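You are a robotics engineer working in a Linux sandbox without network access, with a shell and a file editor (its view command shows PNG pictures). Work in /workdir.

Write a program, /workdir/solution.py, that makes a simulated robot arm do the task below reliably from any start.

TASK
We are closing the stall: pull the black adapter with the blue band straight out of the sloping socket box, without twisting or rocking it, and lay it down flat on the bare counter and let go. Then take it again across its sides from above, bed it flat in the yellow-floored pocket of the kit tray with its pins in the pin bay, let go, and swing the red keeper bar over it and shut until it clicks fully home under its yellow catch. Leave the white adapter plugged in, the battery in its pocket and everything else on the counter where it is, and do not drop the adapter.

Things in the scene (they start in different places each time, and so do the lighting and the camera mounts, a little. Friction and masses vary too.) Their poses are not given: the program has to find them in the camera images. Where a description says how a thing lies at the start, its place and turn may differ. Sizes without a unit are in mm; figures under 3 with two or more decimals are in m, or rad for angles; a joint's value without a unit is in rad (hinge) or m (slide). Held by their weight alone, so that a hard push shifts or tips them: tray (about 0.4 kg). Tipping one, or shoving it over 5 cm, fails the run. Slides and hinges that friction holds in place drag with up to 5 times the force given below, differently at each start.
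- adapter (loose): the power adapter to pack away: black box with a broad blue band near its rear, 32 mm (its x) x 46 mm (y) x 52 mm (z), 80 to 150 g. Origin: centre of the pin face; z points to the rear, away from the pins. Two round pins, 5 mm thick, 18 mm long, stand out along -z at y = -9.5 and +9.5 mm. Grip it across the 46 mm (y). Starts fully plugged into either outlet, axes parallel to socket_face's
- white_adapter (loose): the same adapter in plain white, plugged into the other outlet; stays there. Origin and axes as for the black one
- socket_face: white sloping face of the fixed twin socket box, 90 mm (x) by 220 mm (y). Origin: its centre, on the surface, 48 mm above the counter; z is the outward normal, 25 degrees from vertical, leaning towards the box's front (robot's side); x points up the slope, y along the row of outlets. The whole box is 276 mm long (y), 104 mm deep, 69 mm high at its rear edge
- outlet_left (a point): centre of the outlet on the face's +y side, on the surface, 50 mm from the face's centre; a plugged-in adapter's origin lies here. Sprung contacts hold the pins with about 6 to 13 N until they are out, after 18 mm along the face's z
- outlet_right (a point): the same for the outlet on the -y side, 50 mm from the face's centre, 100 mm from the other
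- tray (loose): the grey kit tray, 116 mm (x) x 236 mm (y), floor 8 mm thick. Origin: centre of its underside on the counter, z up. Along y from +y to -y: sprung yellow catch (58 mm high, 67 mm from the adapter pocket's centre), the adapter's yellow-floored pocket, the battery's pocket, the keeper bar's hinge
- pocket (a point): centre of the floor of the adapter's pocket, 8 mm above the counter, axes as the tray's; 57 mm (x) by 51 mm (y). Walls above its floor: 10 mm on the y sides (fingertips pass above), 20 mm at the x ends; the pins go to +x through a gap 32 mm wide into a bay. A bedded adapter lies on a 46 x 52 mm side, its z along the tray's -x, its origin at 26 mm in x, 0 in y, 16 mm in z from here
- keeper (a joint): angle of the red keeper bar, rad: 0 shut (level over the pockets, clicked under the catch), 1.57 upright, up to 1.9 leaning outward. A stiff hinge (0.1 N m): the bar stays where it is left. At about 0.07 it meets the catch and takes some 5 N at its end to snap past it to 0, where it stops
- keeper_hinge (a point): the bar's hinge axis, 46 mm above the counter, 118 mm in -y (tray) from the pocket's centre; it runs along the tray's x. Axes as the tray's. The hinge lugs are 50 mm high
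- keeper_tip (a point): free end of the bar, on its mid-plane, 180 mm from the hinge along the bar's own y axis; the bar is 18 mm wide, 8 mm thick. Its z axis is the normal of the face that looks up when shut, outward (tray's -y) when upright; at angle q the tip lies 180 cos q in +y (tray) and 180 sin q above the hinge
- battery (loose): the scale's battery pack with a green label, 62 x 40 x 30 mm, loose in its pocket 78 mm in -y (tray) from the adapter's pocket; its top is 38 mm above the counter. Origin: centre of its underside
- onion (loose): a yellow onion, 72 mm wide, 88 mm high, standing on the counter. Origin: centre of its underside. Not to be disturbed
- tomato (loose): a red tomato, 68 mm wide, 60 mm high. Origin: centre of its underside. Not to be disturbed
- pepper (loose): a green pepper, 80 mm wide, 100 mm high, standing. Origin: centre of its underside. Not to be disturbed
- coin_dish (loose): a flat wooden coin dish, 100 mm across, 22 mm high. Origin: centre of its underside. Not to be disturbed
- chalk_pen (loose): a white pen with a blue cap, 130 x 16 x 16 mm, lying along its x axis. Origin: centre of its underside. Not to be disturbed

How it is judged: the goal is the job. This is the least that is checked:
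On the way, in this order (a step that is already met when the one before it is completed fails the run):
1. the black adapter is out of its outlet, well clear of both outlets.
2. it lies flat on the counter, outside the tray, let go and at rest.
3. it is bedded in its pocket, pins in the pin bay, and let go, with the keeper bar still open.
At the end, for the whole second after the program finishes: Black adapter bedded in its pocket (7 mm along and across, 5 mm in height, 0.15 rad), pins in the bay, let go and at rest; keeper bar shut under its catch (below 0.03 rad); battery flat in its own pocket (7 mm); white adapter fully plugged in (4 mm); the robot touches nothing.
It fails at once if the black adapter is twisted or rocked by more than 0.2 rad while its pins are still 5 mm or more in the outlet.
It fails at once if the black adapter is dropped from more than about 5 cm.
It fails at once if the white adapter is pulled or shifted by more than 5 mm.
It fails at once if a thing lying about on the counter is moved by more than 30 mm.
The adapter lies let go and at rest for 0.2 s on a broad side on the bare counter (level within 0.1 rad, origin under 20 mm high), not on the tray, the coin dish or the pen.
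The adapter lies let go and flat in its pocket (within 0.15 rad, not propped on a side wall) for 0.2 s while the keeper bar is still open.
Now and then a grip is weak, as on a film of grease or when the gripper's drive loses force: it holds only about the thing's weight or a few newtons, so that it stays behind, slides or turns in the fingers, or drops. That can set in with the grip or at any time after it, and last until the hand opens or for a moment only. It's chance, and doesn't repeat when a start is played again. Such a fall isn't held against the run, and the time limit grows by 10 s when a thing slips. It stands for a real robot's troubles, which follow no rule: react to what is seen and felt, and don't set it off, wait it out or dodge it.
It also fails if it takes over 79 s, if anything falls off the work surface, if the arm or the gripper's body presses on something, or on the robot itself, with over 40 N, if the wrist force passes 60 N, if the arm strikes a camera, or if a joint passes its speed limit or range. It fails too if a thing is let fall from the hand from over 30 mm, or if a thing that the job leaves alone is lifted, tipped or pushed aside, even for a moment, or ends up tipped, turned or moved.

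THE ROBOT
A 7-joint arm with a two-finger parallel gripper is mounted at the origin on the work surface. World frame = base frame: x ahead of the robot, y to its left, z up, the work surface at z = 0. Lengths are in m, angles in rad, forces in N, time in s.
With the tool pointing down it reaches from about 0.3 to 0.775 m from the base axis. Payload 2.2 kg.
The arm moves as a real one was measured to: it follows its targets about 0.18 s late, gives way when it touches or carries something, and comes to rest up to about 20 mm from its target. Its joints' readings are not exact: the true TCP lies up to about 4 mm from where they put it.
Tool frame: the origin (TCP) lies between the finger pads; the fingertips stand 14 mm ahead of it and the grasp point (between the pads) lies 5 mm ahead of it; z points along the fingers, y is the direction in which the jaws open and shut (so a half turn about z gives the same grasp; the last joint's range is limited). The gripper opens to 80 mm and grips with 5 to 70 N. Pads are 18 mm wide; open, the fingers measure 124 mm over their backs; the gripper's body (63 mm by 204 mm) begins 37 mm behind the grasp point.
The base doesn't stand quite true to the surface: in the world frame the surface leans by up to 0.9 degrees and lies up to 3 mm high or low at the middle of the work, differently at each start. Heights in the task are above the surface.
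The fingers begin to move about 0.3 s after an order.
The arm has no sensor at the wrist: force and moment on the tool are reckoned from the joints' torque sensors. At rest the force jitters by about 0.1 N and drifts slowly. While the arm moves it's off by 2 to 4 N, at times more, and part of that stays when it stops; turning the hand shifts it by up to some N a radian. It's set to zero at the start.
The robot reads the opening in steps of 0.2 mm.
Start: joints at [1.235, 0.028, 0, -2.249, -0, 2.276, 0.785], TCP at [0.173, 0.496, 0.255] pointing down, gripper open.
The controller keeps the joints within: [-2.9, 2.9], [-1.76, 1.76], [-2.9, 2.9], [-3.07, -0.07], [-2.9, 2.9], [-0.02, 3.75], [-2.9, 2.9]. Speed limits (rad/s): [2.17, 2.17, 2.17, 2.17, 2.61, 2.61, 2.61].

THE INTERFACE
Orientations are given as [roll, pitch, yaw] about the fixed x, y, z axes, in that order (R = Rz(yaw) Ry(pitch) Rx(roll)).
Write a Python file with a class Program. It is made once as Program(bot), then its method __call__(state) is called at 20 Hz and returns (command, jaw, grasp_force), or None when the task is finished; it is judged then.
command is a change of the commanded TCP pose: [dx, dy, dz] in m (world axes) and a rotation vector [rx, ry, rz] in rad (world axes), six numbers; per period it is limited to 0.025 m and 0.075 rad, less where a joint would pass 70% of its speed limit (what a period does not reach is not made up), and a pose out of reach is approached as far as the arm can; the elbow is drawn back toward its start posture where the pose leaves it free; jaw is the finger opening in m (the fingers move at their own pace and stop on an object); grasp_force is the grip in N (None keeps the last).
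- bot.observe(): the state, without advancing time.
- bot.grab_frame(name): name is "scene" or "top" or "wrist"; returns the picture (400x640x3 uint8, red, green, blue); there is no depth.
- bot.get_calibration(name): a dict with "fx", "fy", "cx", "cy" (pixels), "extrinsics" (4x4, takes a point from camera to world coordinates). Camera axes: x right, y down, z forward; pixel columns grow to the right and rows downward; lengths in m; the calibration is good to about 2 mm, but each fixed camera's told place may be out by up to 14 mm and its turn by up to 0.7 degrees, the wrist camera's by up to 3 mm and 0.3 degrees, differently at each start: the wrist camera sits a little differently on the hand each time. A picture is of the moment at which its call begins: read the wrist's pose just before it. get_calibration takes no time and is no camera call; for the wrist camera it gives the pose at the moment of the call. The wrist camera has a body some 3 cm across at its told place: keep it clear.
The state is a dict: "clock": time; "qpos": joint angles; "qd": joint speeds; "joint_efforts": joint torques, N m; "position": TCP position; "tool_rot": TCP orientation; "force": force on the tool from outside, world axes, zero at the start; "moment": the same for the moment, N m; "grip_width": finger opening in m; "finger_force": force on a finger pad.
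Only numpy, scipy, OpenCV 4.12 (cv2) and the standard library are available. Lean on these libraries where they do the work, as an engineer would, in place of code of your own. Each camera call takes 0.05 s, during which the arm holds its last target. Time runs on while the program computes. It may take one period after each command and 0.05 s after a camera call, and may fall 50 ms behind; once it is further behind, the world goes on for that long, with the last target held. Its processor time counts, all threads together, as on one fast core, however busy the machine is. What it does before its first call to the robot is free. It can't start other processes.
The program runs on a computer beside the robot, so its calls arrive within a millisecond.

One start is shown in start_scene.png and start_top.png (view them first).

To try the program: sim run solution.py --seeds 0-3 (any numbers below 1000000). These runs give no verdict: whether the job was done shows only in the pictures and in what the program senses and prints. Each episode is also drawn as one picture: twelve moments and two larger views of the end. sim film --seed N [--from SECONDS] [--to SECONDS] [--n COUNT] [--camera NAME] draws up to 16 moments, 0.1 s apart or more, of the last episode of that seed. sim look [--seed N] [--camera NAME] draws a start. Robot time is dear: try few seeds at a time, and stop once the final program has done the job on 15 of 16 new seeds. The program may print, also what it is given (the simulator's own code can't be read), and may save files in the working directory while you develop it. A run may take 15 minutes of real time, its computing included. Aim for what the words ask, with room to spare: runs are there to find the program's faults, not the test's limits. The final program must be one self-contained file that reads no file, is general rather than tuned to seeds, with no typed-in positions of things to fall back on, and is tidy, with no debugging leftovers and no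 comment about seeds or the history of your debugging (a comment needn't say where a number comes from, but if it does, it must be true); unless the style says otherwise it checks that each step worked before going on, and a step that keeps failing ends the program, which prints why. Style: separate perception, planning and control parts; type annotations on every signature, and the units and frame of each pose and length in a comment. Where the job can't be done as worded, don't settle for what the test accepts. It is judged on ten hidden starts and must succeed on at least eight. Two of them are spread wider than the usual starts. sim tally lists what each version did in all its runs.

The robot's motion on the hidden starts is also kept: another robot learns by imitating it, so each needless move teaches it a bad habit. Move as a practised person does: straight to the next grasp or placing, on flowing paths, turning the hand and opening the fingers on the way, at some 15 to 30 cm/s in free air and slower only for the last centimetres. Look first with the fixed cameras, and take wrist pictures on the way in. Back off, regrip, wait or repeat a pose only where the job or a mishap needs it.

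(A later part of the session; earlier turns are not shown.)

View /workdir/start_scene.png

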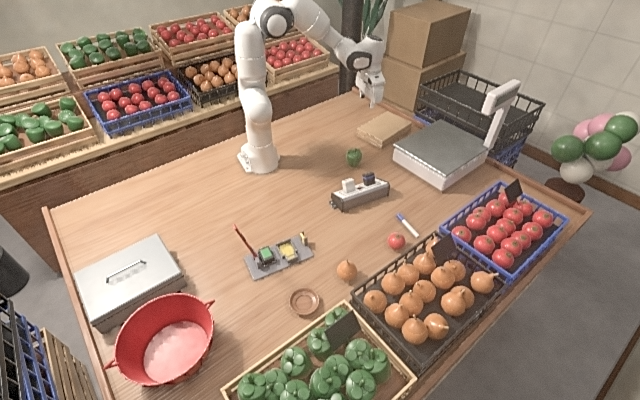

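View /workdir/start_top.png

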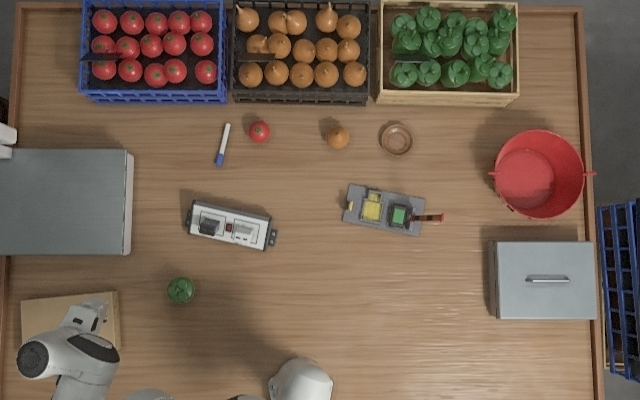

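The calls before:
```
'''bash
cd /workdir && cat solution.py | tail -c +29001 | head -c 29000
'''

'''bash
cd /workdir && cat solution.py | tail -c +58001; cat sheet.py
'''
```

```text
t, np.arange(0.07, 2.0, 0.01))


def best_adapter(view: View, poses: Array, doubt: Sequence[float], keep: int, edges: Array = ADAPTER_EDGES) -> Fit:
    """The best fit of the adapter from the most promising few (keep) of some candidate poses."""
    span = 0.0025 * view.focal[0] / np.linalg.norm(apply(poses[0], ADAPTER_CENTRE) - view.camera[:3, 3])
    scores = contrast(view, COARSE_ADAPTER_EDGES, poses, span, view.hidden)
    fits = [refine(view, edges, poses[i], doubt, round(span) + 2, view.hidden) for i in np.argsort(-scores)[:keep]]
    return max(fits, key=lambda fit: fit.support)


def variations(slides: Iterable[Sequence[float]], axis: str, angles: Iterable[float]) -> Array:
    """Moves of the adapter in its own frame: each slide (m) with each turn (rad) about an axis through its centre."""
    turns = [shift(*ADAPTER_CENTRE) @ turn(axis, angle) @ shift(*-ADAPTER_CENTRE) for angle in angles]
    return np.array([shift(*slide) @ each for slide in slides for each in turns])


NEAR_SLIPS = variations(product(steps(0.008, 0.004), [0], steps(0.008, 0.004)), "y", steps(0.15, 0.15))
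FAR_SLIPS = variations(product(steps(0.028, 0.004), [0], steps(0.028, 0.004)), "y", steps(1.5, 0.19))
NEAR_SHIFTS = variations(product([0], steps(0.012, 0.004), steps(0.012, 0.004)), "x", steps(0.15, 0.15))
PULLS = variations(product([0], [0], np.arange(0, 0.024, 0.002)), "y", [0])
ADAPTER_FOUND = 0.6  # least support of a fit that counts as a measurement
ADAPTER_THERE = 0.48  # least support that confirms the adapter where it is expected, even in a blurred picture


def held_adapter(view: View, expected: Pose) -> Fit:
    """The adapter between the fingers, where it can only have slid along the pads and turned on them."""
    doubt = (0.003, 0.0005, 0.003, 0.004, 0.05, 0.004)
    fit = best_adapter(view, expected @ NEAR_SLIPS, doubt, 2)
    if fit.support > ADAPTER_FOUND + 0.05:
        return fit
    return max(fit, best_adapter(view, expected @ FAR_SLIPS, doubt, 4), key=lambda each: each.support)


def resting_adapter(view: View, expected: Pose) -> Fit:
    """The adapter lying near an expected pose."""
    doubt = (0.003, 0.004, 0.004, 0.1, 0.04, 0.04)
    fit = best_adapter(view, expected @ NEAR_SHIFTS, doubt, 2)
    if fit.support > ADAPTER_FOUND + 0.1:
        return fit
    others = [best_adapter(view, shift(z=z) @ expected @ NEAR_SHIFTS, doubt, 2) for z in (-0.016, -0.008, 0.008)]
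    return max(fit, *others, key=lambda each: each.support)


def bedded_adapter(view: View, pocket: Pose) -> Fit:
    """The adapter in its pocket. The dark gaps there blur its outline, so only its band and pins are used."""
    doubt = (0.002, 0.003, 0.003, 0.04, 0.04, 0.04)
    fits = [refine(view, MARK_EDGES, pocket @ shift(x, y) @ LYING, doubt, 6, view.hidden)
            for x, y in product(steps(0.0025, 0.0025), repeat=2)]
    return max(fits, key=lambda fit: fit.count)


def plugged_adapter(view: View, outlet: Pose) -> Fit:
    """The adapter wholly or partly plugged into an outlet."""
    return best_adapter(view, outlet @ PULLS, (0.001, 0.001, 0.004, 0.02, 0.02, 0.01), 3, BODY_EDGES)


def stray_adapter(view: View, ground: float) -> Fit:
    """The adapter anywhere in the view, on any side, on the counter (world z = ground, m) or perched above it."""
    size = 0.04 * view.focal[0] / (view.camera[2, 3] - ground)  # px
    dark = ((view.rgb[..., :2].max(2) < 0.6 * np.median(view.rgb[::4, ::4, 0])) | (view.features[..., BLUE] > 20))
    blobs = cv2.GaussianBlur((dark & (view.hidden == 0)).astype(np.float32), (0, 0), size / 3)
    blobs -= cv2.blur(blobs, (round(3 * size),) * 2)
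    centred = shift(*-ADAPTER_CENTRE)
    rests = [shift(z=ADAPTER_HALF[0]) @ turn("y", -np.pi / 2) @ centred,
             shift(z=ADAPTER_HALF[1]) @ turn("x", np.pi / 2) @ centred,
             shift(z=ADAPTER_HALF[2]) @ turn("x", np.pi) @ centred]
    headings = np.array([turn("z", yaw) for yaw in np.arange(0, 2 * np.pi, np.pi / 12)])
    places = np.array([shift(x, y) for x, y in product(steps(0.012, 0.004), repeat=2)])
    doubt, fits = (0.01,) * 3 + (0.15,) * 3, []
    for _ in range(4):
        pixel = cv2.minMaxLoc(blobs)[3]
        cv2.circle(blobs, pixel, round(0.6 * size), 0, -1)
        for base, rest in product((ground, ground + 0.028), rests):
            x, y, _ = view.back_project(np.array(pixel), base + 0.025)
            poses = (shift(x, y, base) @ places[:, None] @ headings @ rest).reshape(-1, 4, 4)
            rough = best_adapter(view, poses, doubt, 2)
            fits.append(refine(view, ADAPTER_EDGES, rough.pose, doubt, 5, view.hidden))
        if max(fit.support for fit in fits) > 0.75:
            break
    return max(fits, key=lambda fit: fit.support if fit.count > 50 else 0.0)


# ======================================================================================
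# Planning
# ======================================================================================

# Points (m, tool frame) on the gripper's body, the camera and the wrist.
BODY_POINTS = np.array(
    [*product((-0.032, 0.032), np.linspace(-BODY_HALF_WIDTH, BODY_HALF_WIDTH, 9), (BODY_FRONT, BODY_BACK)),
     *product((0.0,), (-BODY_HALF_WIDTH, -0.06, 0.06, BODY_HALF_WIDTH), (BODY_FRONT,)),
     (0.09, -0.008, -0.075), (0.07, -0.008, -0.06), *product((-0.06, 0.06), (-0.06, 0.06), (-0.16, -0.24))])
OPEN, NARROW, BAR_OPEN = 0.074, 0.060, 0.044  # m: to pass round the adapter, freely or closely, and round the bar
STEEP = 1.2  # rad, of the keeper bar


def hand_points(opening: float) -> Array:
    """Points (m, tool frame) on the whole hand, its fingers open by opening (m)."""
    return np.vstack([BODY_POINTS, [(0.0, side * (opening / 2 + back), TIP_DEPTH)
                                    for side in (-1, 1) for back in (0.0, 0.013)]])


HAND_POINTS = hand_points(OPEN)


def ground_height(scene: Scene, point: Array) -> float:
    """World z (m) of the counter at a world point (m), from its heights at the socket box and at the tray."""
    box, tray = scene.face[:3, 3] - UP * FACE[2, 3], scene.pocket[:3, 3] - UP * FLOOR_HEIGHT
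    weights = [1 / (np.linalg.norm((point - each)[:2]) + 1e-3) for each in (box, tray)]
    return float(np.average([box[2], tray[2]], weights=weights))


class Obstacles:
    """Level distances to everything that stands on the counter, by height."""

    def __init__(self, scene: Scene) -> None:
        box = scene.face @ inverse(FACE)
        self.ground = float(box[2, 3])  # m, world z
        solids = [  # world corners (m) and height above the counter (m); later ones are drawn over earlier ones
            (apply(scene.pocket, cuboid((*TRAY_LOW - 0.02, 0), (*TRAY_HIGH + 0.02, 0))), 0.0),
            (apply(box, cuboid((-0.07, -0.155, 0), (0.08, 0.155, 0))), 0.0),
            (apply(scene.pocket, cuboid((*TRAY_LOW, 0), (*TRAY_HIGH, 0))), FLOOR_HEIGHT),
            (apply(scene.pocket, BATTERY_CORNERS), 0.038),
            (apply(scene.pocket, cuboid((-0.035, -0.128, 0), (0.035, -0.108, 0))), 0.050),
            (apply(scene.pocket, CATCH_CORNERS), 0.058),
            (apply(box, cuboid((-0.046, -0.138, 0), (0.058, 0.138, 0))), 0.050),
            (apply(box, cuboid((0.0, -0.118, 0), (0.058, 0.118, 0))), 0.070),
            (apply(scene.outlet(-scene.side), ADAPTER_CORNERS), TALL_CLUTTER),
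            (apply(scene.pocket, bar_corners(scene.keeper)), 0.230)]
        heights = scene.clutter.copy()
        for corners, height in solids:
            cells = np.round((corners[:, 1::-1] - (COUNTER_YS[0], COUNTER_XS[0])) / CELL).astype(np.int32)
            cv2.fillConvexPoly(heights, cv2.convexHull(cells), height)
        self.levels = np.unique(heights)[1:]
        distances = [CELL * cv2.distanceTransform((heights < level).astype(np.uint8), cv2.DIST_L2, 3)
                     for level in self.levels]
        self.distances = np.stack(distances + [np.ones_like(distances[0])])

    def clearance(self, points: Array) -> Array:
        """Least level distance (m) of each set of world points (m) from things that come within 6 mm below them."""
        layer = np.searchsorted(self.levels + 0.006, points[..., 2] - self.ground)
        row = np.clip(((points[..., 0] - COUNTER_XS[0]) / CELL + 0.5).astype(int), 0, len(COUNTER_XS) - 1)
        column = np.clip(((points[..., 1] - COUNTER_YS[0]) / CELL + 0.5).astype(int), 0, len(COUNTER_YS) - 1)
        return self.distances[layer, row, column].min(-1)

    def hand_clearance(self, stances: Array, points: Array = HAND_POINTS) -> Array:
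        """Least clearance (m) of tool-frame points (m) over the first axis of an array of stances."""
        flat = stances.reshape(-1, 6)
        turns = Rotation.from_euler("ZYX", flat[:, 3:] * (1, -1, 1) + (0, 0, np.pi)).as_matrix()
        places = points @ turns.transpose(0, 2, 1) + flat[:, None, :3]
        return self.clearance(places).reshape(stances.shape[:-1]).min(0)


def raised(stance: Stance, height: float) -> Stance:
    """The stance, height (m) further up."""
    return stance + np.r_[UP * height, 0, 0, 0]


def grasp_pose(frame: Pose, point: Sequence[float], tilt: float) -> Pose:
    """Tool pose with the grasp point at a point (m) of a frame, the jaws along its y, tilted (rad) from its -z."""
    return frame @ stance_pose(np.r_[point, 0.0, tilt, 0.0]) @ shift(z=-GRASP_DEPTH)


def within_reach(tool: Pose) -> bool:
    """Whether the elbow stays well bent at this tool pose."""
    to_wrist = apply(tool, [0, 0, -0.206]) - UP * 0.333
    along = to_wrist @ tool[:3, 2]
    return bool(np.hypot(np.sqrt(to_wrist @ to_wrist - along ** 2) - 0.088, along) < 0.675)


def unplug_grasp(adapter: Pose) -> Pose:
    """Tool pose for pulling. The hand leans back, so that it clears the counter once the adapter lies flat."""
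    for lean in np.radians([25, 20, 15, 10]):
        tool = grasp_pose(adapter, (0.003, 0.0, 0.029), -FACE_SLOPE - lean)
        if within_reach(shift(z=0.08) @ tool):
            break
    return tool


def way_in(adapter: Pose, height: float) -> Stance:
    """Stance on the way to the unplugging grasp, height (m) above it, the socket box in the wrist camera's view."""
    stance = pose_stance(unplug_grasp(adapter))
    return stance + height * np.array([0.15 * np.cos(stance[3]), 0.15 * np.sin(stance[3]), 1, 0, 1.3, 0])


def outlet_distance(scene: Scene, points: Array) -> Array:
    """Distance (m) of world points (m) from the nearer outlet."""
    return np.min([np.linalg.norm(points - scene.outlet(side)[:3, 3], axis=-1) for side in (-1, 1)], axis=0)


def drawn_out(scene: Scene, adapter: Pose) -> float:
    """How far (m) the adapter's pin face stands off the socket face."""
    return float(apply(inverse(scene.face), adapter[:3, 3])[2])


class Grasp(NamedTuple):
    """A way to take the lying adapter across its sides."""
    tilt: float = 0.0  # rad, of the hand
    flipped: bool = False  # the wrist camera is on the side of the pins unless flipped
    opening: float = OPEN  # m


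def top_grasp(adapter: Pose, grasp: Grasp) -> Stance:
    """Stance across the sides of a lying adapter, high enough for the fingertips to pass over the pocket's walls."""
    heading = np.arctan2(-adapter[1, 2], -adapter[0, 2]) + np.pi * grasp.flipped
    frame = shift(*apply(adapter, ADAPTER_CENTRE)) @ turn("z", heading)
    return pose_stance(grasp_pose(frame, (0.0, 0.0, 0.0105), grasp.tilt))


def wrist_allows(stance: Stance) -> bool:
    """Whether joints 6 and 7 stay in range at a stance near the counter."""
    aside = stance[3] - np.arctan2(stance[1], stance[0])
    return bool(abs(aside - np.pi / 4) < 2.7 - abs(stance[4]) and stance[4] * np.cos(aside) < 0.15)


def choose_top_grasp(scene: Scene, adapter: Pose) -> Grasp:
    """The plainest way to take a lying adapter that leaves the hand room."""
    obstacles = Obstacles(scene)
    options = []
    for rank, choice in enumerate(product((0.0, 0.45, -0.45), (False, True), (OPEN, NARROW))):
        grasp = Grasp(*choice)
        stance = top_grasp(adapter, grasp)
        room = obstacles.hand_clearance(np.array([stance, raised(stance, 0.03)]), hand_points(grasp.opening))
        if wrist_allows(stance):
            options.append((min(room, 0.012) - 0.0005 * rank, grasp))
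    if not options:
        raise JobError("the adapter lies where the wrist cannot turn to take it")
    return max(options)[1]


def way_across(scene: Scene, start: Stance, goal: Stance) -> list[Stance]:
    """Stances from start to goal: straight if that is clear, else over whatever is in the way."""
    obstacles = Obstacles(scene)
    for height in obstacles.ground + np.array([0.0, 0.14, 0.27]):
        over = [raised(each, max(0.0, height - each[2])) for each in (start, goal)]
        if obstacles.hand_clearance(np.linspace(*over, 16)[1:]) > 0.02:
            break
    return [*over, goal]


def laying_stance(spot: Array, ground: float, held: Pose) -> Stance:
    """Stance that sets the adapter (held: its pose in the tool frame) down as flat as the hand's tilt allows.

    spot is the world x, y (m) of its centre and the hand's yaw (rad); ground is the counter's world z (m).
    """
    tilt = np.clip(wrap(2 * np.arctan2(-held[2, 2], -held[0, 2])) / 2, -0.5, 0.96)
    stance = np.array([0.0, 0.0, 0.0, spot[2], tilt, 0.0])
    adapter = stance_pose(stance) @ held
    stance[:2] = spot[:2] - apply(adapter, ADAPTER_CENTRE)[:2]
    stance[2] = ground - apply(adapter, np.vstack([ADAPTER_CORNERS, PIN_CORNERS]))[:, 2].min()
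    return stance


def arch(start: Stance, end: Stance, top: float) -> Array:
    """Stances along an arch from start to end (or to each of several ends) that rises to about world z = top (m)."""
    share = np.linspace(0, 1, 9)[1:].reshape(-1, *[1] * end.ndim)
    path = start + (end - start) * share
    level = np.interp(share, (0, 0.12, 0.8, 1), (0, 0.04, 0.96, 1))
    path[..., :2] = start[:2] + (end - start)[..., :2] * level
    path[..., 2:3] = (top + (start[2] - top) * np.clip(1 - share / 0.25, 0, 1) ** 2
                      + (end[..., 2:3] - top) * np.clip(share / 0.45 - 0.55 / 0.45, 0, 1) ** 2)
    return path


def choose_spot(scene: Scene, start: Stance, held: Pose) -> tuple[Array, float]:
    """Where to lay the adapter (world x, y in m, the hand's yaw in rad), and the top of the way (m, world z).

    A hand tilted away from the base would straighten the wrist and run joint 6 into its limit,
    so a tilted hand is turned to lean sideways.
    """
    obstacles = Obstacles(scene)
    model = laying_stance(np.zeros(3), obstacles.ground, held)
    turns = (1.3, 1.55) if abs(model[4]) > 0.25 else (0.0, 1.55)
    radius, bearing, aside = np.array(list(product(np.arange(0.36, 0.63, 0.03), np.arange(-0.5, 0.8, 0.06), turns))).T
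    spots = np.c_[radius * np.cos(bearing), radius * np.sin(bearing), bearing + aside]
    centres = np.c_[spots[:, :2], np.full(len(spots), obstacles.ground)]
    room = obstacles.clearance(centres[:, None]) - 0.05
    away_from_bar = apply(inverse(scene.pocket), centres)[:, 1] > 0.05
    usable = (room > 0) & away_from_bar & (outlet_distance(scene, centres) > 0.14)
    if not usable.any():
        raise JobError("there is no bare counter to lay the adapter on")
    spots, room = spots[usable], room[usable]
    ends = np.tile(model, (len(spots), 1))
    ends[:, 3] = spots[:, 2]
    ends[:, :2] = spots[:, :2] + model[0] * np.c_[np.cos(spots[:, 2]), np.sin(spots[:, 2])]
    points = np.vstack([HAND_POINTS, apply(held, ADAPTER_CORNERS)])
    upright = ends * (1, 1, 1, 1, 0, 0)
    room = np.minimum(room, obstacles.hand_clearance(np.array([ends, upright])))
    travel = sum(np.linalg.norm(spots[:, :2] - place, axis=1) for place in (start[:2], scene.pocket[:2, 3]))
    cramped = np.maximum(0.40 - np.linalg.norm(spots[:, :2], axis=1), 0)  # the elbow folds up near the base
    options = []
    for top in obstacles.ground + np.array([0.12, 0.17]):
        way = obstacles.hand_clearance(arch(start, raised(ends, 0.025), top)[1:], points)
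        cost = (travel + 2 * top + 3 * cramped + 0.1 * np.abs(spots[:, 2] - start[3])
                + 200 * (np.maximum(0.05 - room, 0) ** 2 + np.maximum(0.035 - way, 0) ** 2))
        best = int(np.argmin(cost))
        options.append((cost[best], min(room[best], way[best]), spots[best], float(top)))
    _, margin, spot, top = min(options, key=lambda option: option[0])
    if margin < 0.005:
        raise JobError("there is no room for the hand to lay the adapter down")
    return spot, top


def bar_overlap(keeper: float, height: float) -> float:
    """How far (m) the hand must keep to +y of the pocket's centre to miss the bar, the TCP at height (m, pocket z)."""
    rise = min(height - BODY_BACK - HINGE[2], BAR_LENGTH)
    inner_face = HINGE[1] + BAR_HALF_THICKNESS + rise / np.tan(min(keeper, np.pi / 2))
    return max(0.0, inner_face + BODY_HALF_WIDTH + 0.004)


def bedding_stance(scene: Scene, held: Pose, height: float) -> Stance:
    """Stance that holds the adapter height (m) above its bed; held is its pose in the tool frame.

    Where the bar leans over the pocket the hand leans away from it a little, and higher up it keeps aside.
    """
    lean = min(0.09, bar_overlap(scene.keeper, 0.05) / 0.11)
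    aside = 0.0 if height < 0.03 else bar_overlap(scene.keeper, height + 0.03) - 0.11 * lean + 0.3 * (height - 0.03)
    bed = scene.pocket @ shift(0.0, aside, height + lean * ADAPTER_HALF[1]) @ turn("x", -lean) @ shift(y=-0.016 * lean)
    return pose_stance(bed @ LYING @ inverse(held))


def parallax_error(sightings: list[Array], descent: float) -> Array:
    """Level shift (m, world) by which the pocket will still seem to move as the hand comes descent (m) further down.

    A small tilt of the wrist camera makes it drift steadily. Each sighting is the pocket's world x, y and the
    TCP's world z (m).
    """
    for earlier in sightings[:-1]:
        drift, drop = sightings[-1][:2] - earlier[:2], earlier[2] - sightings[-1][2]
        if drop > 0.02 and np.linalg.norm(drift) < 0.04 * drop:  # more than that is a poor sighting
            return np.r_[drift * descent / drop, 0.0]
    return np.zeros(3)


def way_to_pocket(scene: Scene, start: Stance, held: Pose) -> Iterable[Stance]:
    """Stances that bring the held adapter over its pocket, above the catch: in a low arch if that is clear."""
    end = bedding_stance(scene, held, 0.075)
    way = arch(start, end, end[2] + 0.015)
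    if Obstacles(scene).hand_clearance(way[1:-2], np.vstack([BODY_POINTS, apply(held, ADAPTER_CORNERS)])) > 0.008:
        return way
    past_bar = apply(inverse(scene.pocket), start[:3])[1] < 0.03
    return arch(start, end, end[2] + (0.2 if past_bar else 0.06))


def lookout(scene: Scene, start: Stance, adapter: Pose, height: float) -> Stance:
    """Upright stance from which to look for the adapter where it was lost: height (m) above the counter,
    or above the keeper bar if that is near."""
    stance = np.r_[apply(adapter, ADAPTER_CENTRE)[:2], ground_height(scene, adapter[:3, 3]) + height, start[3], 0, 0]
    return stance if Obstacles(scene).hand_clearance(stance[None]) > 0.02 else raised(stance, max(0.0, 0.26 - height))


def lies_on_counter(scene: Scene, adapter: Pose) -> bool:
    """Whether the adapter lies flat on the bare counter, well clear of the outlets."""
    centre = apply(adapter, ADAPTER_CENTRE)
    local = apply(inverse(scene.pocket), centre)[:2]
    flat = abs(adapter[2, 0]) > np.cos(0.1) and centre[2] - ground_height(scene, centre) < ADAPTER_HALF[0] + 0.008
    off_tray = ((local < TRAY_LOW - 0.015) | (local > TRAY_HIGH + 0.015)).any()
    return bool(flat and off_tray and outlet_distance(scene, centre) > 0.12)


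def fit_for_bedding(held: Pose) -> bool:
    """Whether the hand stays upright and above the walls and the catch when it beds an adapter held like this."""
    tool = LYING @ inverse(held)  # in the pocket frame
    body = apply(tool, BODY_POINTS)[:, 2].min()
    return bool(tool[0, 0] > np.cos(0.25) and abs(tool[0, 3]) < 0.016
                and apply(tool, [0, 0, TIP_DEPTH])[2] > 0.009 and body > 0.053)


def is_bedded(scene: Scene, adapter: Pose) -> bool:
    """Whether the adapter lies flat in its pocket with its pins in the bay."""
    local = inverse(scene.pocket) @ adapter
    miss = apply(local, ADAPTER_CENTRE) - UP * ADAPTER_HALF[0]
    return bool(np.abs(miss).max() < 0.005 and abs(local[2, 0]) > np.cos(0.12) and -local[0, 2] > np.cos(0.14))


def tray_stance(scene: Scene, y: float, z: float, yaw: float = 0.0) -> Stance:
    """Upright stance on the bar's line; the TCP's y, z (m) and the yaw (rad) are in the pocket frame."""
    return pose_stance(scene.pocket @ stance_pose(np.array([0.0, y, z, yaw, 0.0, 0.0])))


def pinch_stance(scene: Scene, angle: float) -> Stance:
    """Stance that holds the bar by its edges near the tip at this angle (rad), on its way down from scene.keeper.

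    A sideways push on the steep bar would slide the tray. So down to STEEP the hand turns with the bar, which
    gives the hinge its torque as a couple; from there the bar pivots between the pads and the hand comes upright.
    """
    def pinch(angle: float, tilt: float) -> Pose:
        return grasp_pose(scene.pocket @ shift(*apply(bar_frame(angle), [0.0, 0.163, 0.0])) @ turn("z", np.pi / 2),
                          (0.0, 0.0, 0.0), tilt)

    sweep = max(0.0, scene.keeper - STEEP)
    first = next((tilt for tilt in (sweep / 2, 0.0, -0.2) if within_reach(pinch(scene.keeper, tilt))), -0.4)
    return pose_stance(pinch(angle, np.interp(angle, (0.3, STEEP, STEEP + sweep), (0.0, first - sweep, first))))


def pinched_angle(scene: Scene, tool: Pose) -> float:
    """Angle (rad) of a bar that passes through the grasp point."""
    _, along, up = apply(inverse(scene.pocket) @ tool, UP * GRASP_DEPTH) - HINGE
    return float(np.arctan2(up, along))


def way_to_bar(scene: Scene) -> list[Stance]:
    """Stances from well above the pocket to just short of the pinch, the hand turning where it is clear of the bar."""
    short = raised(pinch_stance(scene, scene.keeper), 0.03)
    short[:3] += 0.03 * scene.pocket[:3, 1]
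    height = apply(inverse(scene.pocket), short[:3])[2]
    return [tray_stance(scene, 0.0, height, 1.2), short]


def swing(scene: Scene, start: float, end: float) -> list[Stance]:
    """Stances that swing the pinched bar from start to end (rad), leaning on it while it is steep."""
    return [raised(pinch_stance(scene, angle), -np.interp(angle, (0.9, STEEP), (0.0, 0.006)))
            for angle in np.linspace(start, end, 9)] if start > end else []


def toppling_way(scene: Scene, adapter: Pose) -> Array:
    """Stances of a rising push with the shut fingertips that tips a standing adapter onto a broad side."""
    obstacles = Obstacles(scene)
    centre = apply(adapter, ADAPTER_CENTRE)
    top = apply(adapter, ADAPTER_CORNERS)[:, 2].max()
    options = []
    for sign, half_turns in product((-1, 1), (0, 1)):
        ahead = sign * adapter[:3, 0] * (1, 1, 0)
        yaw = np.arctan2(ahead[1], ahead[0]) + np.pi * half_turns
        way = np.array([pose_stance(stance_pose(np.r_[(centre + along * ahead)[:2], top + TIP_DEPTH + rise, yaw, 0, 0]))
                        for along, rise in ((-0.038, -0.013), (-0.024, -0.013), (0.014, 0.002))])
        landing = np.r_[(centre + 0.045 * ahead)[:2], obstacles.ground]
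        room = min(obstacles.hand_clearance(way, BODY_POINTS), obstacles.clearance(landing[None]) - 0.02, 0.08)
        if wrist_allows(way[0]) and room > 0:
            options.append((room - 0.005 * abs(way[0, 3] - np.pi / 4), way))
    if not options:
        raise JobError("the adapter stands where there is no room to tip it over")
    return max(options, key=lambda option: option[0])[1]


# ======================================================================================
# Control
# ======================================================================================

PERIOD = 0.05  # s
FAST, BRISK, SLOW, CREEP = 0.26, 0.16, 0.07, 0.025  # m/s
TURN_RATE = 1.1  # rad/s
JOINT_RATES = np.array([1.1] * 4 + [1.4] * 3)  # rad/s, inside what the controller passes on
FIRM, LIGHT = 50.0, 10.0  # N, grip
# Which parts of the stance are trimmed: all in free motion, none while the hand is held fast by something.
FREE, LEVEL, HELD = np.ones(6), np.array([1, 1, 0, 0, 0, 0]), np.zeros(6)
STEADY = np.array([0.4, 0.4, 1, 0.4, 0.4, 0.4])  # for fine placing: at the full rate an outstretched arm sways
BUMP_FORCE = 15.0  # N, kept up for three periods
# The arm's links as modified Denavit-Hartenberg rows: a (m), d (m), alpha (rad).
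LINKS = [shift(x=a) @ turn("x", alpha * np.pi / 2) @ shift(z=d) for a, d, alpha in (
    (0, 0.333, 0), (0, 0, -1), (0, 0.316, 1), (0.0825, 0, 1), (-0.0825, 0.384, -1), (0, 0, 1), (0.088, 0, 1))]


def jacobian(joints: Array, tcp: Array) -> Array:
    """Tool twist (world axes) per joint rate, at the joint angles (rad) and the TCP's world place (m)."""
    frame, frames = np.eye(4), []
    for link, angle in zip(LINKS, joints):
        frame = frame @ link @ turn("z", angle)
        frames.append(frame[:3, 2:])
    axes, origins = np.transpose(frames, (2, 0, 1))
    return np.hstack([np.cross(axes, tcp - origins), axes]).T


class Arm:
    """Smooth tool motion. A lead point runs through the waypoints and a moving average of it rounds the corners.
    The joints' drag is fed forward, and what then remains of the arm's error is observed and trimmed out."""

    SMOOTHING = np.hanning(13)[1:-1] / np.hanning(13).sum()
    DELAYS = (0.14, 0.19, 0.24)  # s: the arm is where the mean of the orders given this long ago put it
    JOINT_LAGS = np.array([0.03, 0.07, 0.03, 0.09, 0.02, 0.05, 0.04])  # s, on top of that
    JOINT_INERTIA = np.array([0.005, 0.004, 0.003, 0.003, 0.0, 0.0, 0.0])  # rad behind per rad/s^2
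    JOINT_FRICTION = np.array([0.002, 0.003, 0.001, 0.004, 0.009, 0.007, 0.012])  # rad that a moving joint stays behind
    TRIM_RATE = 0.25  # share of the observed error taken over each period

    def __init__(self, state: dict[str, Any]) -> None:
        self.sense(state)
        self.clock = state["clock"]  # s, up to which the motion has been worked out
        self.commanded = self.tool
        self.lead = self.target = pose_stance(self.tool)
        self.trail = deque([self.lead] * len(self.SMOOTHING), len(self.SMOOTHING))
        self.orders = deque([(-np.inf, self.lead)], 10)  # time (s) and trimmed stance
        self.trim = np.zeros(6)  # added to the stance
        self.trimming = FREE
        self.slack = np.zeros(7)  # rad added to each joint against its friction
        self.velocity = self.acceleration = np.zeros(6)  # of the target, world axes: m and rad per s and s^2
        self.free_forces: deque[Array] = deque(maxlen=20)  # N, felt in the last second of free motion
        self.jaw = OPEN  # m
        self.grip = FIRM  # N

    def sense(self, state: dict[str, Any]) -> None:
        """Take in the robot's state."""
        self.state = state
        self.tool = shift(*state["position"]) @ turn("xyz", state["tool_rot"])
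        self.opening = float(state["grip_width"])  # m
        self.squeeze = float(state["finger_force"])  # N
        self.force = np.asarray(state["force"])  # N, world axes
        self.jacobian = jacobian(state["qpos"], self.tool[:3, 3])

    def joint_motion(self, way: Stance) -> Array:
        """Joint motion (rad) for a change of the lead point, at the rates that hold where the lead point is now."""
        lead = stance_pose(self.lead)
        joints = self.state["qpos"] + np.linalg.pinv(self.jacobian) @ difference(lead, self.tool)
        twist = 20 * difference(stance_pose(self.lead + way / 20), lead)
        return np.linalg.pinv(jacobian(joints, self.lead[:3])) @ twist

    def advance(self) -> None:
        """Work the motion out for one more period."""
        self.clock += PERIOD
        self.trail.append(self.lead)
        before, self.target = self.target, self.SMOOTHING @ np.array(self.trail)
        velocity = difference(stance_pose(self.target), stance_pose(before)) / PERIOD
        self.velocity, self.acceleration = velocity, (velocity - self.velocity) / PERIOD

    def command(self, now: float) -> tuple[Array, float, float]:
        """The order to the robot at time now (s)."""
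        self.clock = now + PERIOD
        due = np.mean([next(stance for time, stance in reversed(self.orders) if time <= self.state["clock"] - delay)
                       for delay in self.DELAYS], axis=0)
        error = due - pose_stance(self.tool)
        error[3] = wrap(error[3])
        self.trim += self.TRIM_RATE * self.trimming * (error - self.trim)
        order, last = stance_pose(self.target + self.trim), stance_pose(self.orders[-1][1])
        self.orders.append((now, self.target + self.trim))
        to_joints = np.linalg.pinv(self.jacobian)
        self.slack = (self.slack + to_joints @ difference(order, last)).clip(-self.JOINT_FRICTION, self.JOINT_FRICTION)
        drag = self.jacobian @ (self.slack + self.
```

```text
JOINT_LAGS * (to_joints @ self.velocity)
                                + self.JOINT_INERTIA * (to_joints @ self.acceleration))
        step = difference(displaced(order, drag), self.commanded)
        step /= max(1.0, np.linalg.norm(step[:3]) / 0.024, np.linalg.norm(step[3:]) / 0.072)
        self.commanded = displaced(self.commanded, step)
        return step, self.jaw, self.grip

    def follow(self, path: Iterable[Stance], speed: float, stop: Callable[[], bool] | None = None) -> Steps:
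        """Run the lead point through the stances at speed (m/s); True if stop ended it. The arm trails behind."""
        left = PERIOD
        for goal in path:
            while True:
                way = goal - self.lead
                needed = max(np.linalg.norm(way[:3]) / speed, np.linalg.norm(way[3:]) / TURN_RATE,
                             np.abs(self.joint_motion(way) / JOINT_RATES).max())
                if needed <= left:
                    self.lead, left = goal, left - needed
                    break
                self.lead, left = self.lead + way * left / needed, PERIOD
                yield
                if stop is not None and stop():
                    return True
        if left < PERIOD / 2:
            yield
        return False

    def move(self, goal: Stance, speed: float) -> Steps:
        """Run the lead point to one stance at speed (m/s)."""
        yield from self.follow([goal], speed)

    def until(self, done: Callable[[], bool], limit: float) -> Steps:
        """Let the motion run out until done, for limit (s) at most; whether it got done."""
        for _ in range(round(limit / PERIOD)):
            if done():
                return True
            yield
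        return done()

    def miss(self) -> float:
        """Distance (m) of the hand from the lead point, a turn of 0.1 rad counting as 5 mm."""
        return float(np.linalg.norm(difference(stance_pose(self.lead), self.tool) * np.repeat([1, 0.05], 3)))

    def arrive(self, tolerance: float) -> Steps:
        """Let the hand catch up to within tolerance (m) of the lead point; whether it did."""
        return (yield from self.until(lambda: self.miss() < tolerance, 2.0))

    def halt(self) -> None:
        """Stop pressing on: make the place where the hand is its target."""
        self.target = np.r_[self.tool[:3, 3], self.target[3:]]
        self.brake()

    def brake(self) -> None:
        """Drop the rest of the path: the hand runs out to its present target."""
        self.lead = self.target
        self.trail.extend([self.lead] * len(self.SMOOTHING))
        self.velocity = np.zeros(6)

    def bumped(self) -> bool:
        """Whether the hand has run into something while it should be moving freely."""
        if self.trimming is not FREE:
            self.free_forces.clear()
        self.free_forces.append(self.force)
        forces = np.array(self.free_forces)
        return bool(np.linalg.norm(forces[-3:] - forces[0], axis=1).min() > BUMP_FORCE)

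    def touch_down(self, goal: Stance, force: float, beyond: float, speed: float = CREEP, lasting: int = 1) -> Steps:
        """Go down to goal at speed (m/s) and up to beyond (m) further, until something pushes back with force (N)
        for a number of periods (lasting); whether it did."""
        recent: deque[float] = deque(maxlen=round((0.5 + force / 15) / PERIOD))

        def pressed() -> bool:
            recent.append(self.force[2])
            return min(list(recent)[-lasting:]) - min(recent) > force

        touched = ((yield from self.follow([goal, raised(goal, -beyond)], speed, pressed))
                   or (yield from self.until(pressed, 0.5)))
        self.halt()
        self.trimming = HELD
        return touched

    def close(self) -> Steps:
        """Shut the fingers until they stop; the hand is then held by what they grip."""
        self.jaw = 0.0
        before, widths = self.opening, deque([np.inf] * 2, 2)

        def stopped() -> bool:
            widths.append(self.opening)
            return self.opening < before - 0.002 and widths[0] - widths[-1] < 0.0005

        yield from self.until(stopped, 1.6)
        self.trimming = HELD

    def release(self, opening: float) -> Steps:
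        """Open the fingers to opening (m); returns once they are off what they held."""
        self.jaw, clear = opening, min(opening - 0.002, self.opening + 0.005)
        yield from self.until(lambda: self.opening > clear, 1.2)
        self.trimming = FREE


# ======================================================================================
# The job
# ======================================================================================

class Mishap(Exception):
    """The adapter is not where it should be; the message says what was noticed."""


class WeakGrip(Mishap):
    """The grip has proved weak while the adapter still rests where it was taken."""


class Job:
    """The steps of the job. Each checks its result and returns the step to do next."""

    TRIES = 6  # of any one step

    def __init__(self, bot: Any, arm: Arm) -> None:
        self.bot, self.arm = bot, arm
        calibration = bot.get_calibration("top")
        self.mount = inverse(arm.tool) @ bot.get_calibration("wrist")["extrinsics"]  # wrist camera in the tool frame
        view = self.look()
        view.hidden[:] = 0
        self.mount = calibrate_hand_camera(view, arm.tool, arm.opening)
        self.scene = survey(View(bot.grab_frame("top"), calibration, np.asarray(calibration["extrinsics"])))
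        self.adapter = self.scene.outlet(self.scene.side)  # world pose at which it was last known to be
        self.held: Pose | None = None  # the adapter in the tool frame while it is gripped
        self.gripped_at = np.zeros(3)  # m, world: the TCP when the fingers last closed on it
        self.grasp = Grasp()  # how to take it from above
        self.unplugged = False
        self.laid = False  # whether it has lain flat and free on the counter

    def run(self) -> Steps:
        """Do the whole job."""
        tries: Counter[str] = Counter()
        step = self.approach_socket
        while step is not None:
            tries[step.__name__] += 1
            if tries[step.__name__] > self.TRIES:
                raise JobError(f"the step '{step.__name__}' keeps failing")
            try:
                step = yield from step()
            except Mishap as mishap:
                self.report(str(mishap))
                step = self.regrip if isinstance(mishap, WeakGrip) else self.find_adapter

    # ---- Looking and feeling ----

    def report(self, news: str) -> None:
        """Say what has gone wrong, and when."""
        print(f"{self.arm.clock:.1f} s: {news}")

    def look(self) -> View:
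        """A wrist picture, the fingers masked."""
        self.arm.sense(self.bot.observe())
        view = View(self.bot.grab_frame("wrist"), self.bot.get_calibration("wrist"), self.arm.tool @ self.mount)
        view.hidden = view.masked(finger_solids(self.arm.tool, self.arm.opening))
        return view

    def trouble(self) -> Mishap | None:
        """The watch kept in every period: is the adapter still between the fingers, and the way free?"""
        if self.held is not None:
            self.adapter = self.arm.tool @ self.held
            if self.arm.opening < ADAPTER_WIDTH - 0.005:
                self.held = None
                self.arm.brake()
                return Mishap("the fingers have lost the adapter")
            if self.arm.squeeze < FIRM / 3 and np.linalg.norm(self.arm.tool[:3, 3] - self.gripped_at) < 0.003:
                return WeakGrip("the grip has lost its force")
        if self.arm.bumped():
            self.arm.halt()
            return Mishap("the hand has run into something")
        return None

    def check_hold(self, view: View) -> bool:
        """Measure how the adapter sits between the fingers; whether it was made out."""
        fit = held_adapter(view, self.arm.tool @ self.held)
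        if fit.support > ADAPTER_FOUND:
            self.held = inverse(self.arm.tool) @ fit.pose
        self.adapter = self.arm.tool @ self.held
        return fit.support > ADAPTER_FOUND

    def sees_bedded(self, view: View, floor_felt: bool) -> bool:
        """Whether the view shows the adapter flat in its pocket; a poorer fit will do if the floor was felt."""
        scene = replace(self.scene, tray_seen=False)  # pocket and adapter are compared within this one view
        update_tray(view, scene, scene.pocket @ LYING)
        fit = bedded_adapter(view, scene.pocket)
        return fit.support > (ADAPTER_THERE if floor_felt else 0.77) and is_bedded(scene, fit.pose)

    def grip(self) -> Steps:
        """Close on the adapter as the hand gets there; the pads centre it and set it square."""
        if not (yield from self.arm.arrive(0.007)):
            raise Mishap("the hand did not get to the adapter")
        yield from self.arm.close()
        self.gripped_at = self.arm.tool[:3, 3]
        centre = inverse(self.arm.tool) @ self.adapter @ shift(*ADAPTER_CENTRE)
        square = Rotation.align_vectors([[0, np.sign(centre[1, 1]), 0]], [centre[:3, 1]])[0].as_rotvec()
        self.held = displaced(centre, np.r_[0, -centre[1, 3], 0, square]) @ shift(*-ADAPTER_CENTRE)

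    def pull(self, end: Stance, distance: float) -> Steps:
        """Pull towards end until the hand has come distance (m) from where it gripped."""
        def there() -> bool:
            return bool(np.linalg.norm(self.arm.tool[:3, 3] - self.gripped_at) > distance)

        if not ((yield from self.arm.follow([end], 0.05, there)) or (yield from self.arm.until(there, 1.0))):
            raise JobError("the adapter is stuck in its outlet")

    def lower_in(self) -> Steps:
        """Lower the adapter into its pocket, feeling to either side of a wall it meets; whether the floor was felt."""
        arm, scene = self.arm, self.scene
        centred = goal = bedding_stance(scene, self.held, 0.0)
        height = 0.024
        for side in (1, -1, 0):
            arm.trimming = STEADY
            yield from arm.move(raised(goal, height), SLOW)
            yield from arm.until(lambda: np.linalg.norm(arm.tool[:2, 3] - arm.lead[:2]) < 0.0015, 1.5)
            yield from arm.move(raised(goal, 0.008), 0.04)
            felt = yield from arm.touch_down(goal, 4.0, 0.010)
            short = arm.tool[2, 3] - goal[2]
            if short < 0.005:
                return felt
            self.report("the adapter stands on a wall of the pocket")
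            height = short + 0.010
            across_wall = scene.pocket[:3, 1 if short < 0.015 else 0]  # the side walls are the low ones
            goal = centred + np.r_[0.003 * side * across_wall, 0, 0, 0]
        raise Mishap("the adapter does not go into its pocket")

    def swing_home(self) -> Steps:
        """Take the pinched bar round to its catch and press until it is hard on its stop."""
        arm, scene = self.arm, self.scene
        yield from arm.follow(swing(scene, scene.keeper, STEEP), 0.13)
        yield from arm.follow(swing(scene, min(scene.keeper, STEEP), 0.1), BRISK)
        yield from arm.touch_down(pinch_stance(scene, 0.0), 15.0, 0.05, speed=0.05, lasting=2)

    def let_go(self, opening: float) -> Steps:
        """Open the fingers to opening (m)."""
        self.held = None
        yield from self.arm.release(opening)

    # ---- The steps ----

    def approach_socket(self) -> Steps:
        """Come down over the plugged adapter, measuring the socket box on the way."""
        arm, scene = self.arm, self.scene
        yield from arm.move(way_in(self.adapter, 0.14), FAST)
        for height in (0.085, 0.05):
            yield from arm.move(way_in(self.adapter, height), BRISK)
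            update_socket(self.look(), scene)
            self.adapter = scene.outlet(scene.side)
        return self.unplug if scene.socket_seen else self.approach_socket

    def unplug(self) -> Steps:
        """Grip the adapter and pull it straight out along its pins."""
        arm, scene = self.arm, self.scene
        yield from arm.move(way_in(self.adapter, 0.02), BRISK)
        yield from arm.move(way_in(self.adapter, 0.01), SLOW)
        view = self.look()
        update_socket(view, scene)
        fit = plugged_adapter(view, scene.outlet(scene.side))
        if fit.support < ADAPTER_THERE:
            raise Mishap("the black adapter is not in its outlet")
        self.adapter = scene.outlet(scene.side) @ shift(z=max(0.0, drawn_out(scene, fit.pose)))
        yield from arm.move(way_in(self.adapter, 0.0), SLOW)
        yield from self.grip()
        end = arm.lead + np.r_[0.06 * scene.face[:3, 2], 0, 0, 0]
        yield from self.pull(end, 0.008)
        fit = plugged_adapter(self.look(), scene.outlet(scene.side))
        if fit.support > ADAPTER_FOUND and drawn_out(scene, self.adapter) - drawn_out(scene, fit.pose) > 0.005:
            raise WeakGrip("the adapter slips through the fingers and stays plugged in")
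        yield from self.pull(end, 0.030)
        if self.check_hold(self.look()) and drawn_out(scene, self.adapter) < PIN_LENGTH - 0.005:
            raise WeakGrip("the adapter slips through the fingers with its pins still in")
        yield from arm.move(end, SLOW)
        if not (yield from arm.until(lambda: drawn_out(scene, self.adapter) > PIN_LENGTH + 0.003, 1.0)):
            raise JobError("the pins do not come clear of the outlet")
        arm.trimming, self.unplugged = FREE, True
        return self.lay_down

    def lay_down(self) -> Steps:
        """Lay the held adapter flat on bare counter, let go, and swing the hand upright above it."""
        arm, scene = self.arm, self.scene
        spot, top = choose_spot(scene, arm.lead, self.held)
        ground = ground_height(scene, np.r_[spot[:2], 0.0])
        yield from arm.follow(arch(arm.lead, raised(laying_stance(spot, ground, self.held), 0.035), top), FAST)
        self.check_hold(self.look())
        goal = laying_stance(spot, ground, self.held)
        yield from arm.move(raised(goal, 0.010), SLOW)
        if not (yield from arm.touch_down(goal, 4.0, 0.03)):
            raise JobError("the counter cannot be felt")
        yield from self.let_go(OPEN)
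        ground = apply(self.adapter, ADAPTER_CORNERS)[:, 2].min()
        heading = np.arctan2(-self.adapter[1, 2], -self.adapter[0, 2])
        self.adapter = shift(*apply(self.adapter, ADAPTER_CENTRE)[:2], ground) @ turn("z", heading) @ LYING
        self.grasp = choose_top_grasp(scene, self.adapter)
        above = raised(top_grasp(self.adapter, self.grasp), 0.04)
        if abs(above[3] - arm.lead[3]) > 0.3:
            yield from arm.move(raised(arm.lead, 0.07), BRISK)
            yield from arm.follow(way_across(scene, arm.lead, raised(above, 0.04)), FAST)
        else:
            yield from arm.follow([raised(arm.lead + 0.3 * (above - arm.lead), 0.012), above], BRISK)
        return self.take

    def take(self) -> Steps:
        """Take the lying adapter across its sides from above."""
        arm, scene = self.arm, self.scene
        arm.jaw = self.grasp.opening
        yield from arm.move(raised(top_grasp(self.adapter, self.grasp), 0.02), SLOW)
        fit = resting_adapter(self.look(), self.adapter)
        if fit.support < ADAPTER_THERE:
            raise Mishap("the adapter is not lying where it was left")
        self.adapter = fit.pose
        self.laid |= lies_on_counter(scene, fit.pose)
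        yield from arm.move(top_grasp(self.adapter, self.grasp), SLOW)
        yield from self.grip()
        arm.trimming = FREE
        yield from arm.move(raised(arm.lead, 0.025), BRISK)
        square = arm.opening < ADAPTER_WIDTH + 0.0015
        return self.bed if self.laid and square and fit_for_bedding(self.held) else self.lay_down

    def bed(self) -> Steps:
        """Carry the adapter to its pocket, measuring both on the way down, lower it in and let go."""
        arm, scene = self.arm, self.scene
        yield from arm.follow(way_to_pocket(scene, arm.lead, self.held), FAST)
        sightings = []
        for height, speed in ((0.055, 0.1), (0.035, SLOW), (0.026, SLOW)):
            yield from arm.move(bedding_stance(scene, self.held, height), speed)
            if height < 0.03:
                yield from arm.arrive(0.012)
            view = self.look()
            self.check_hold(view)
            if update_tray(view, scene, self.adapter):
                sightings.append(np.r_[scene.pocket[:2, 3], arm.tool[2, 3]])
            if not fit_for_bedding(self.held):
                self.report("the adapter has shifted in the fingers")
                yield from arm.move(raised(arm.lead, 0.05), BRISK)
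                return self.lay_down
        if not sightings:
            scene.tray_seen = False
            return self.bed
        scene.pocket = shift(*parallax_error(sightings, 0.04)) @ scene.pocket
        floor_felt = yield from self.lower_in()
        yield from self.let_go(NARROW)
        yield from arm.move(raised(arm.lead, 0.022), SLOW)
        yield from arm.move(tray_stance(scene, bar_overlap(scene.keeper, 0.1) + 0.010, 0.1), BRISK)
        yield from arm.move(tray_stance(scene, 0.03, 0.15, 0.3), BRISK)
        if not self.sees_bedded(self.look(), floor_felt):
            raise Mishap("the adapter does not lie flat in its pocket")
        return self.approach_keeper

    def approach_keeper(self) -> Steps:
        """Bring the open fingers up to the tip of the bar."""
        self.arm.jaw = BAR_OPEN
        yield from self.arm.follow(way_to_bar(self.scene), FAST)
        return self.shut_keeper

    def shut_keeper(self) -> Steps:
        """Pinch the bar, swing it over, press it past its catch, let go and look."""
        arm, scene = self.arm, self.scene
        pinch = pinch_stance(scene, scene.keeper)
        yield from arm.move(raised(pinch, 0.012), BRISK)
        yield from arm.move(pinch, SLOW)
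        yield from arm.arrive(0.012)
        yield from arm.close()
        arm.trimming = LEVEL
        for _ in self.swing_home():
            if arm.opening < 0.012:
                self.report("the fingers have lost the keeper bar")
                arm.halt()
                break
            arm.grip = LIGHT if 0.25 < pinched_angle(scene, arm.tool) < STEEP + 0.1 else FIRM
            yield
        arm.grip = FIRM
        scene.keeper, scene.tray_seen = pinched_angle(scene, arm.tool), False  # the tray may have slid a little
        yield from arm.release(BAR_OPEN)
        yield from arm.move(raised(arm.lead, 0.07), BRISK)
        yield from arm.arrive(0.02)
        view = self.look()
        update_tray(view, scene, scene.pocket @ LYING)
        update_keeper(view, scene)
        if scene.keeper < 0.03:
            return None
        self.report("the keeper bar is not home")
        return self.shut_keeper

    # ---- Steps after a mishap ----

    def regrip(self) -> Steps:
        """Let go of the adapter where it rests, to take it afresh."""
        self.arm.halt()
        yield from self.let_go(self.grasp.opening)
        return self.take if self.unplugged else self.unplug

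    def find_adapter(self) -> Steps:
        """Back off. An adapter still held is laid down afresh; one that is not is sought and taken as it lies."""
        arm, scene = self.arm, self.scene
        arm.trimming = HELD
        if self.held is not None:
            yield from arm.move(raised(arm.lead, 0.05), SLOW)
            arm.trimming = FREE
            return self.lay_down
        if arm.opening > ADAPTER_HALF[0] and arm.squeeze > 1:
            yield from self.let_go(OPEN)
        arm.jaw, arm.trimming = OPEN, FREE
        if not self.unplugged:
            yield from arm.move(way_in(scene.outlet(scene.side), 0.07), BRISK)
            yield from arm.arrive(0.01)
            fit = plugged_adapter(self.look(), scene.outlet(scene.side))
            if fit.support > ADAPTER_FOUND:
                self.adapter = fit.pose
                return self.unplug
            self.unplugged = True
        ground = ground_height(scene, self.adapter[:3, 3])
        yield from arm.move(raised(arm.lead, 0.04), BRISK)
        for height in (0.17, 0.28, 0.40):
            yield from arm.follow(way_across(scene, arm.lead, lookout(scene, arm.lead, self.adapter, height)), FAST)
            yield from arm.arrive(0.02)
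            view = self.look()
            if self.laid and self.sees_bedded(view, floor_felt=False):
                return self.approach_keeper
            fit = stray_adapter(view, ground)
            if fit.support > ADAPTER_FOUND:
                break
        else:
            raise JobError("the adapter is nowhere to be seen")
        self.adapter = fit.pose
        if abs(fit.pose[2, 0]) < np.cos(0.7):
            return self.topple
        self.grasp = choose_top_grasp(scene, self.adapter)
        yield from arm.follow(way_across(scene, arm.lead, raised(top_grasp(self.adapter, self.grasp), 0.07)), FAST)
        yield from arm.move(raised(arm.lead, -0.03), BRISK)
        return self.take

    def topple(self) -> Steps:
        """Tip an adapter that has come to rest on its rear or a narrow side over onto a broad side."""
        arm = self.arm
        way = toppling_way(self.scene, self.adapter)
        arm.jaw = 0.0
        yield from arm.follow(way_across(self.scene, arm.lead, raised(way[0], 0.06)), FAST)
        yield from arm.move(way[0], SLOW)
        yield from arm.arrive(0.004)
        yield from arm.follow(way[1:], 0.05)
        yield from arm.arrive(0.005)
        return self.find_adapter


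class Program:
    """Runs the job, one control period per call."""

    def __init__(self, bot: Any) -> None:
        self.bot = bot
        self.arm = Arm(bot.observe())
        self.script = self.run()

    def __call__(self, state: dict[str, Any]) -> tuple[Array, float, float] | None:
        self.arm.sense(state)
        try:
            self.step()
            if self.bot.observe()["clock"] > self.arm.clock - PERIOD / 2:  # a picture took a period: make it up
                self.step()
        except StopIteration:
            print("Done: the adapter is packed and the keeper bar is shut.")
            return None
        except JobError as error:
            print(f"Stopped: {error}.")
            return None
        return self.arm.command(self.bot.observe()["clock"])

    def run(self) -> Steps:
        """Survey the counter, then do the job, interrupting it when there is trouble."""
        job = Job(self.bot, self.arm)
        routine = job.run()
        for _ in routine:
            yield
            while mishap := job.trouble():
                routine.throw(mishap)
                yield

    def step(self) -> None:
        """Advance the job and the motion by one period."""
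        next(self.script)
        self.arm.advance()
import sys,glob,cv2,numpy as np,os
from dv import grid
ims=[]
for s in sys.argv[1:]:
    f=max(glob.glob(f'pics/film_*_{s}.png'),key=os.path.getmtime);im=cv2.imread(f)[675:].copy();cv2.putText(im,s,(10,60),0,1.2,(255,255,255),2);ims.append(cv2.resize(im,None,fx=.8,fy=.8,interpolation=cv2.INTER_AREA))
cv2.imwrite('m.png',grid(ims,2))
```

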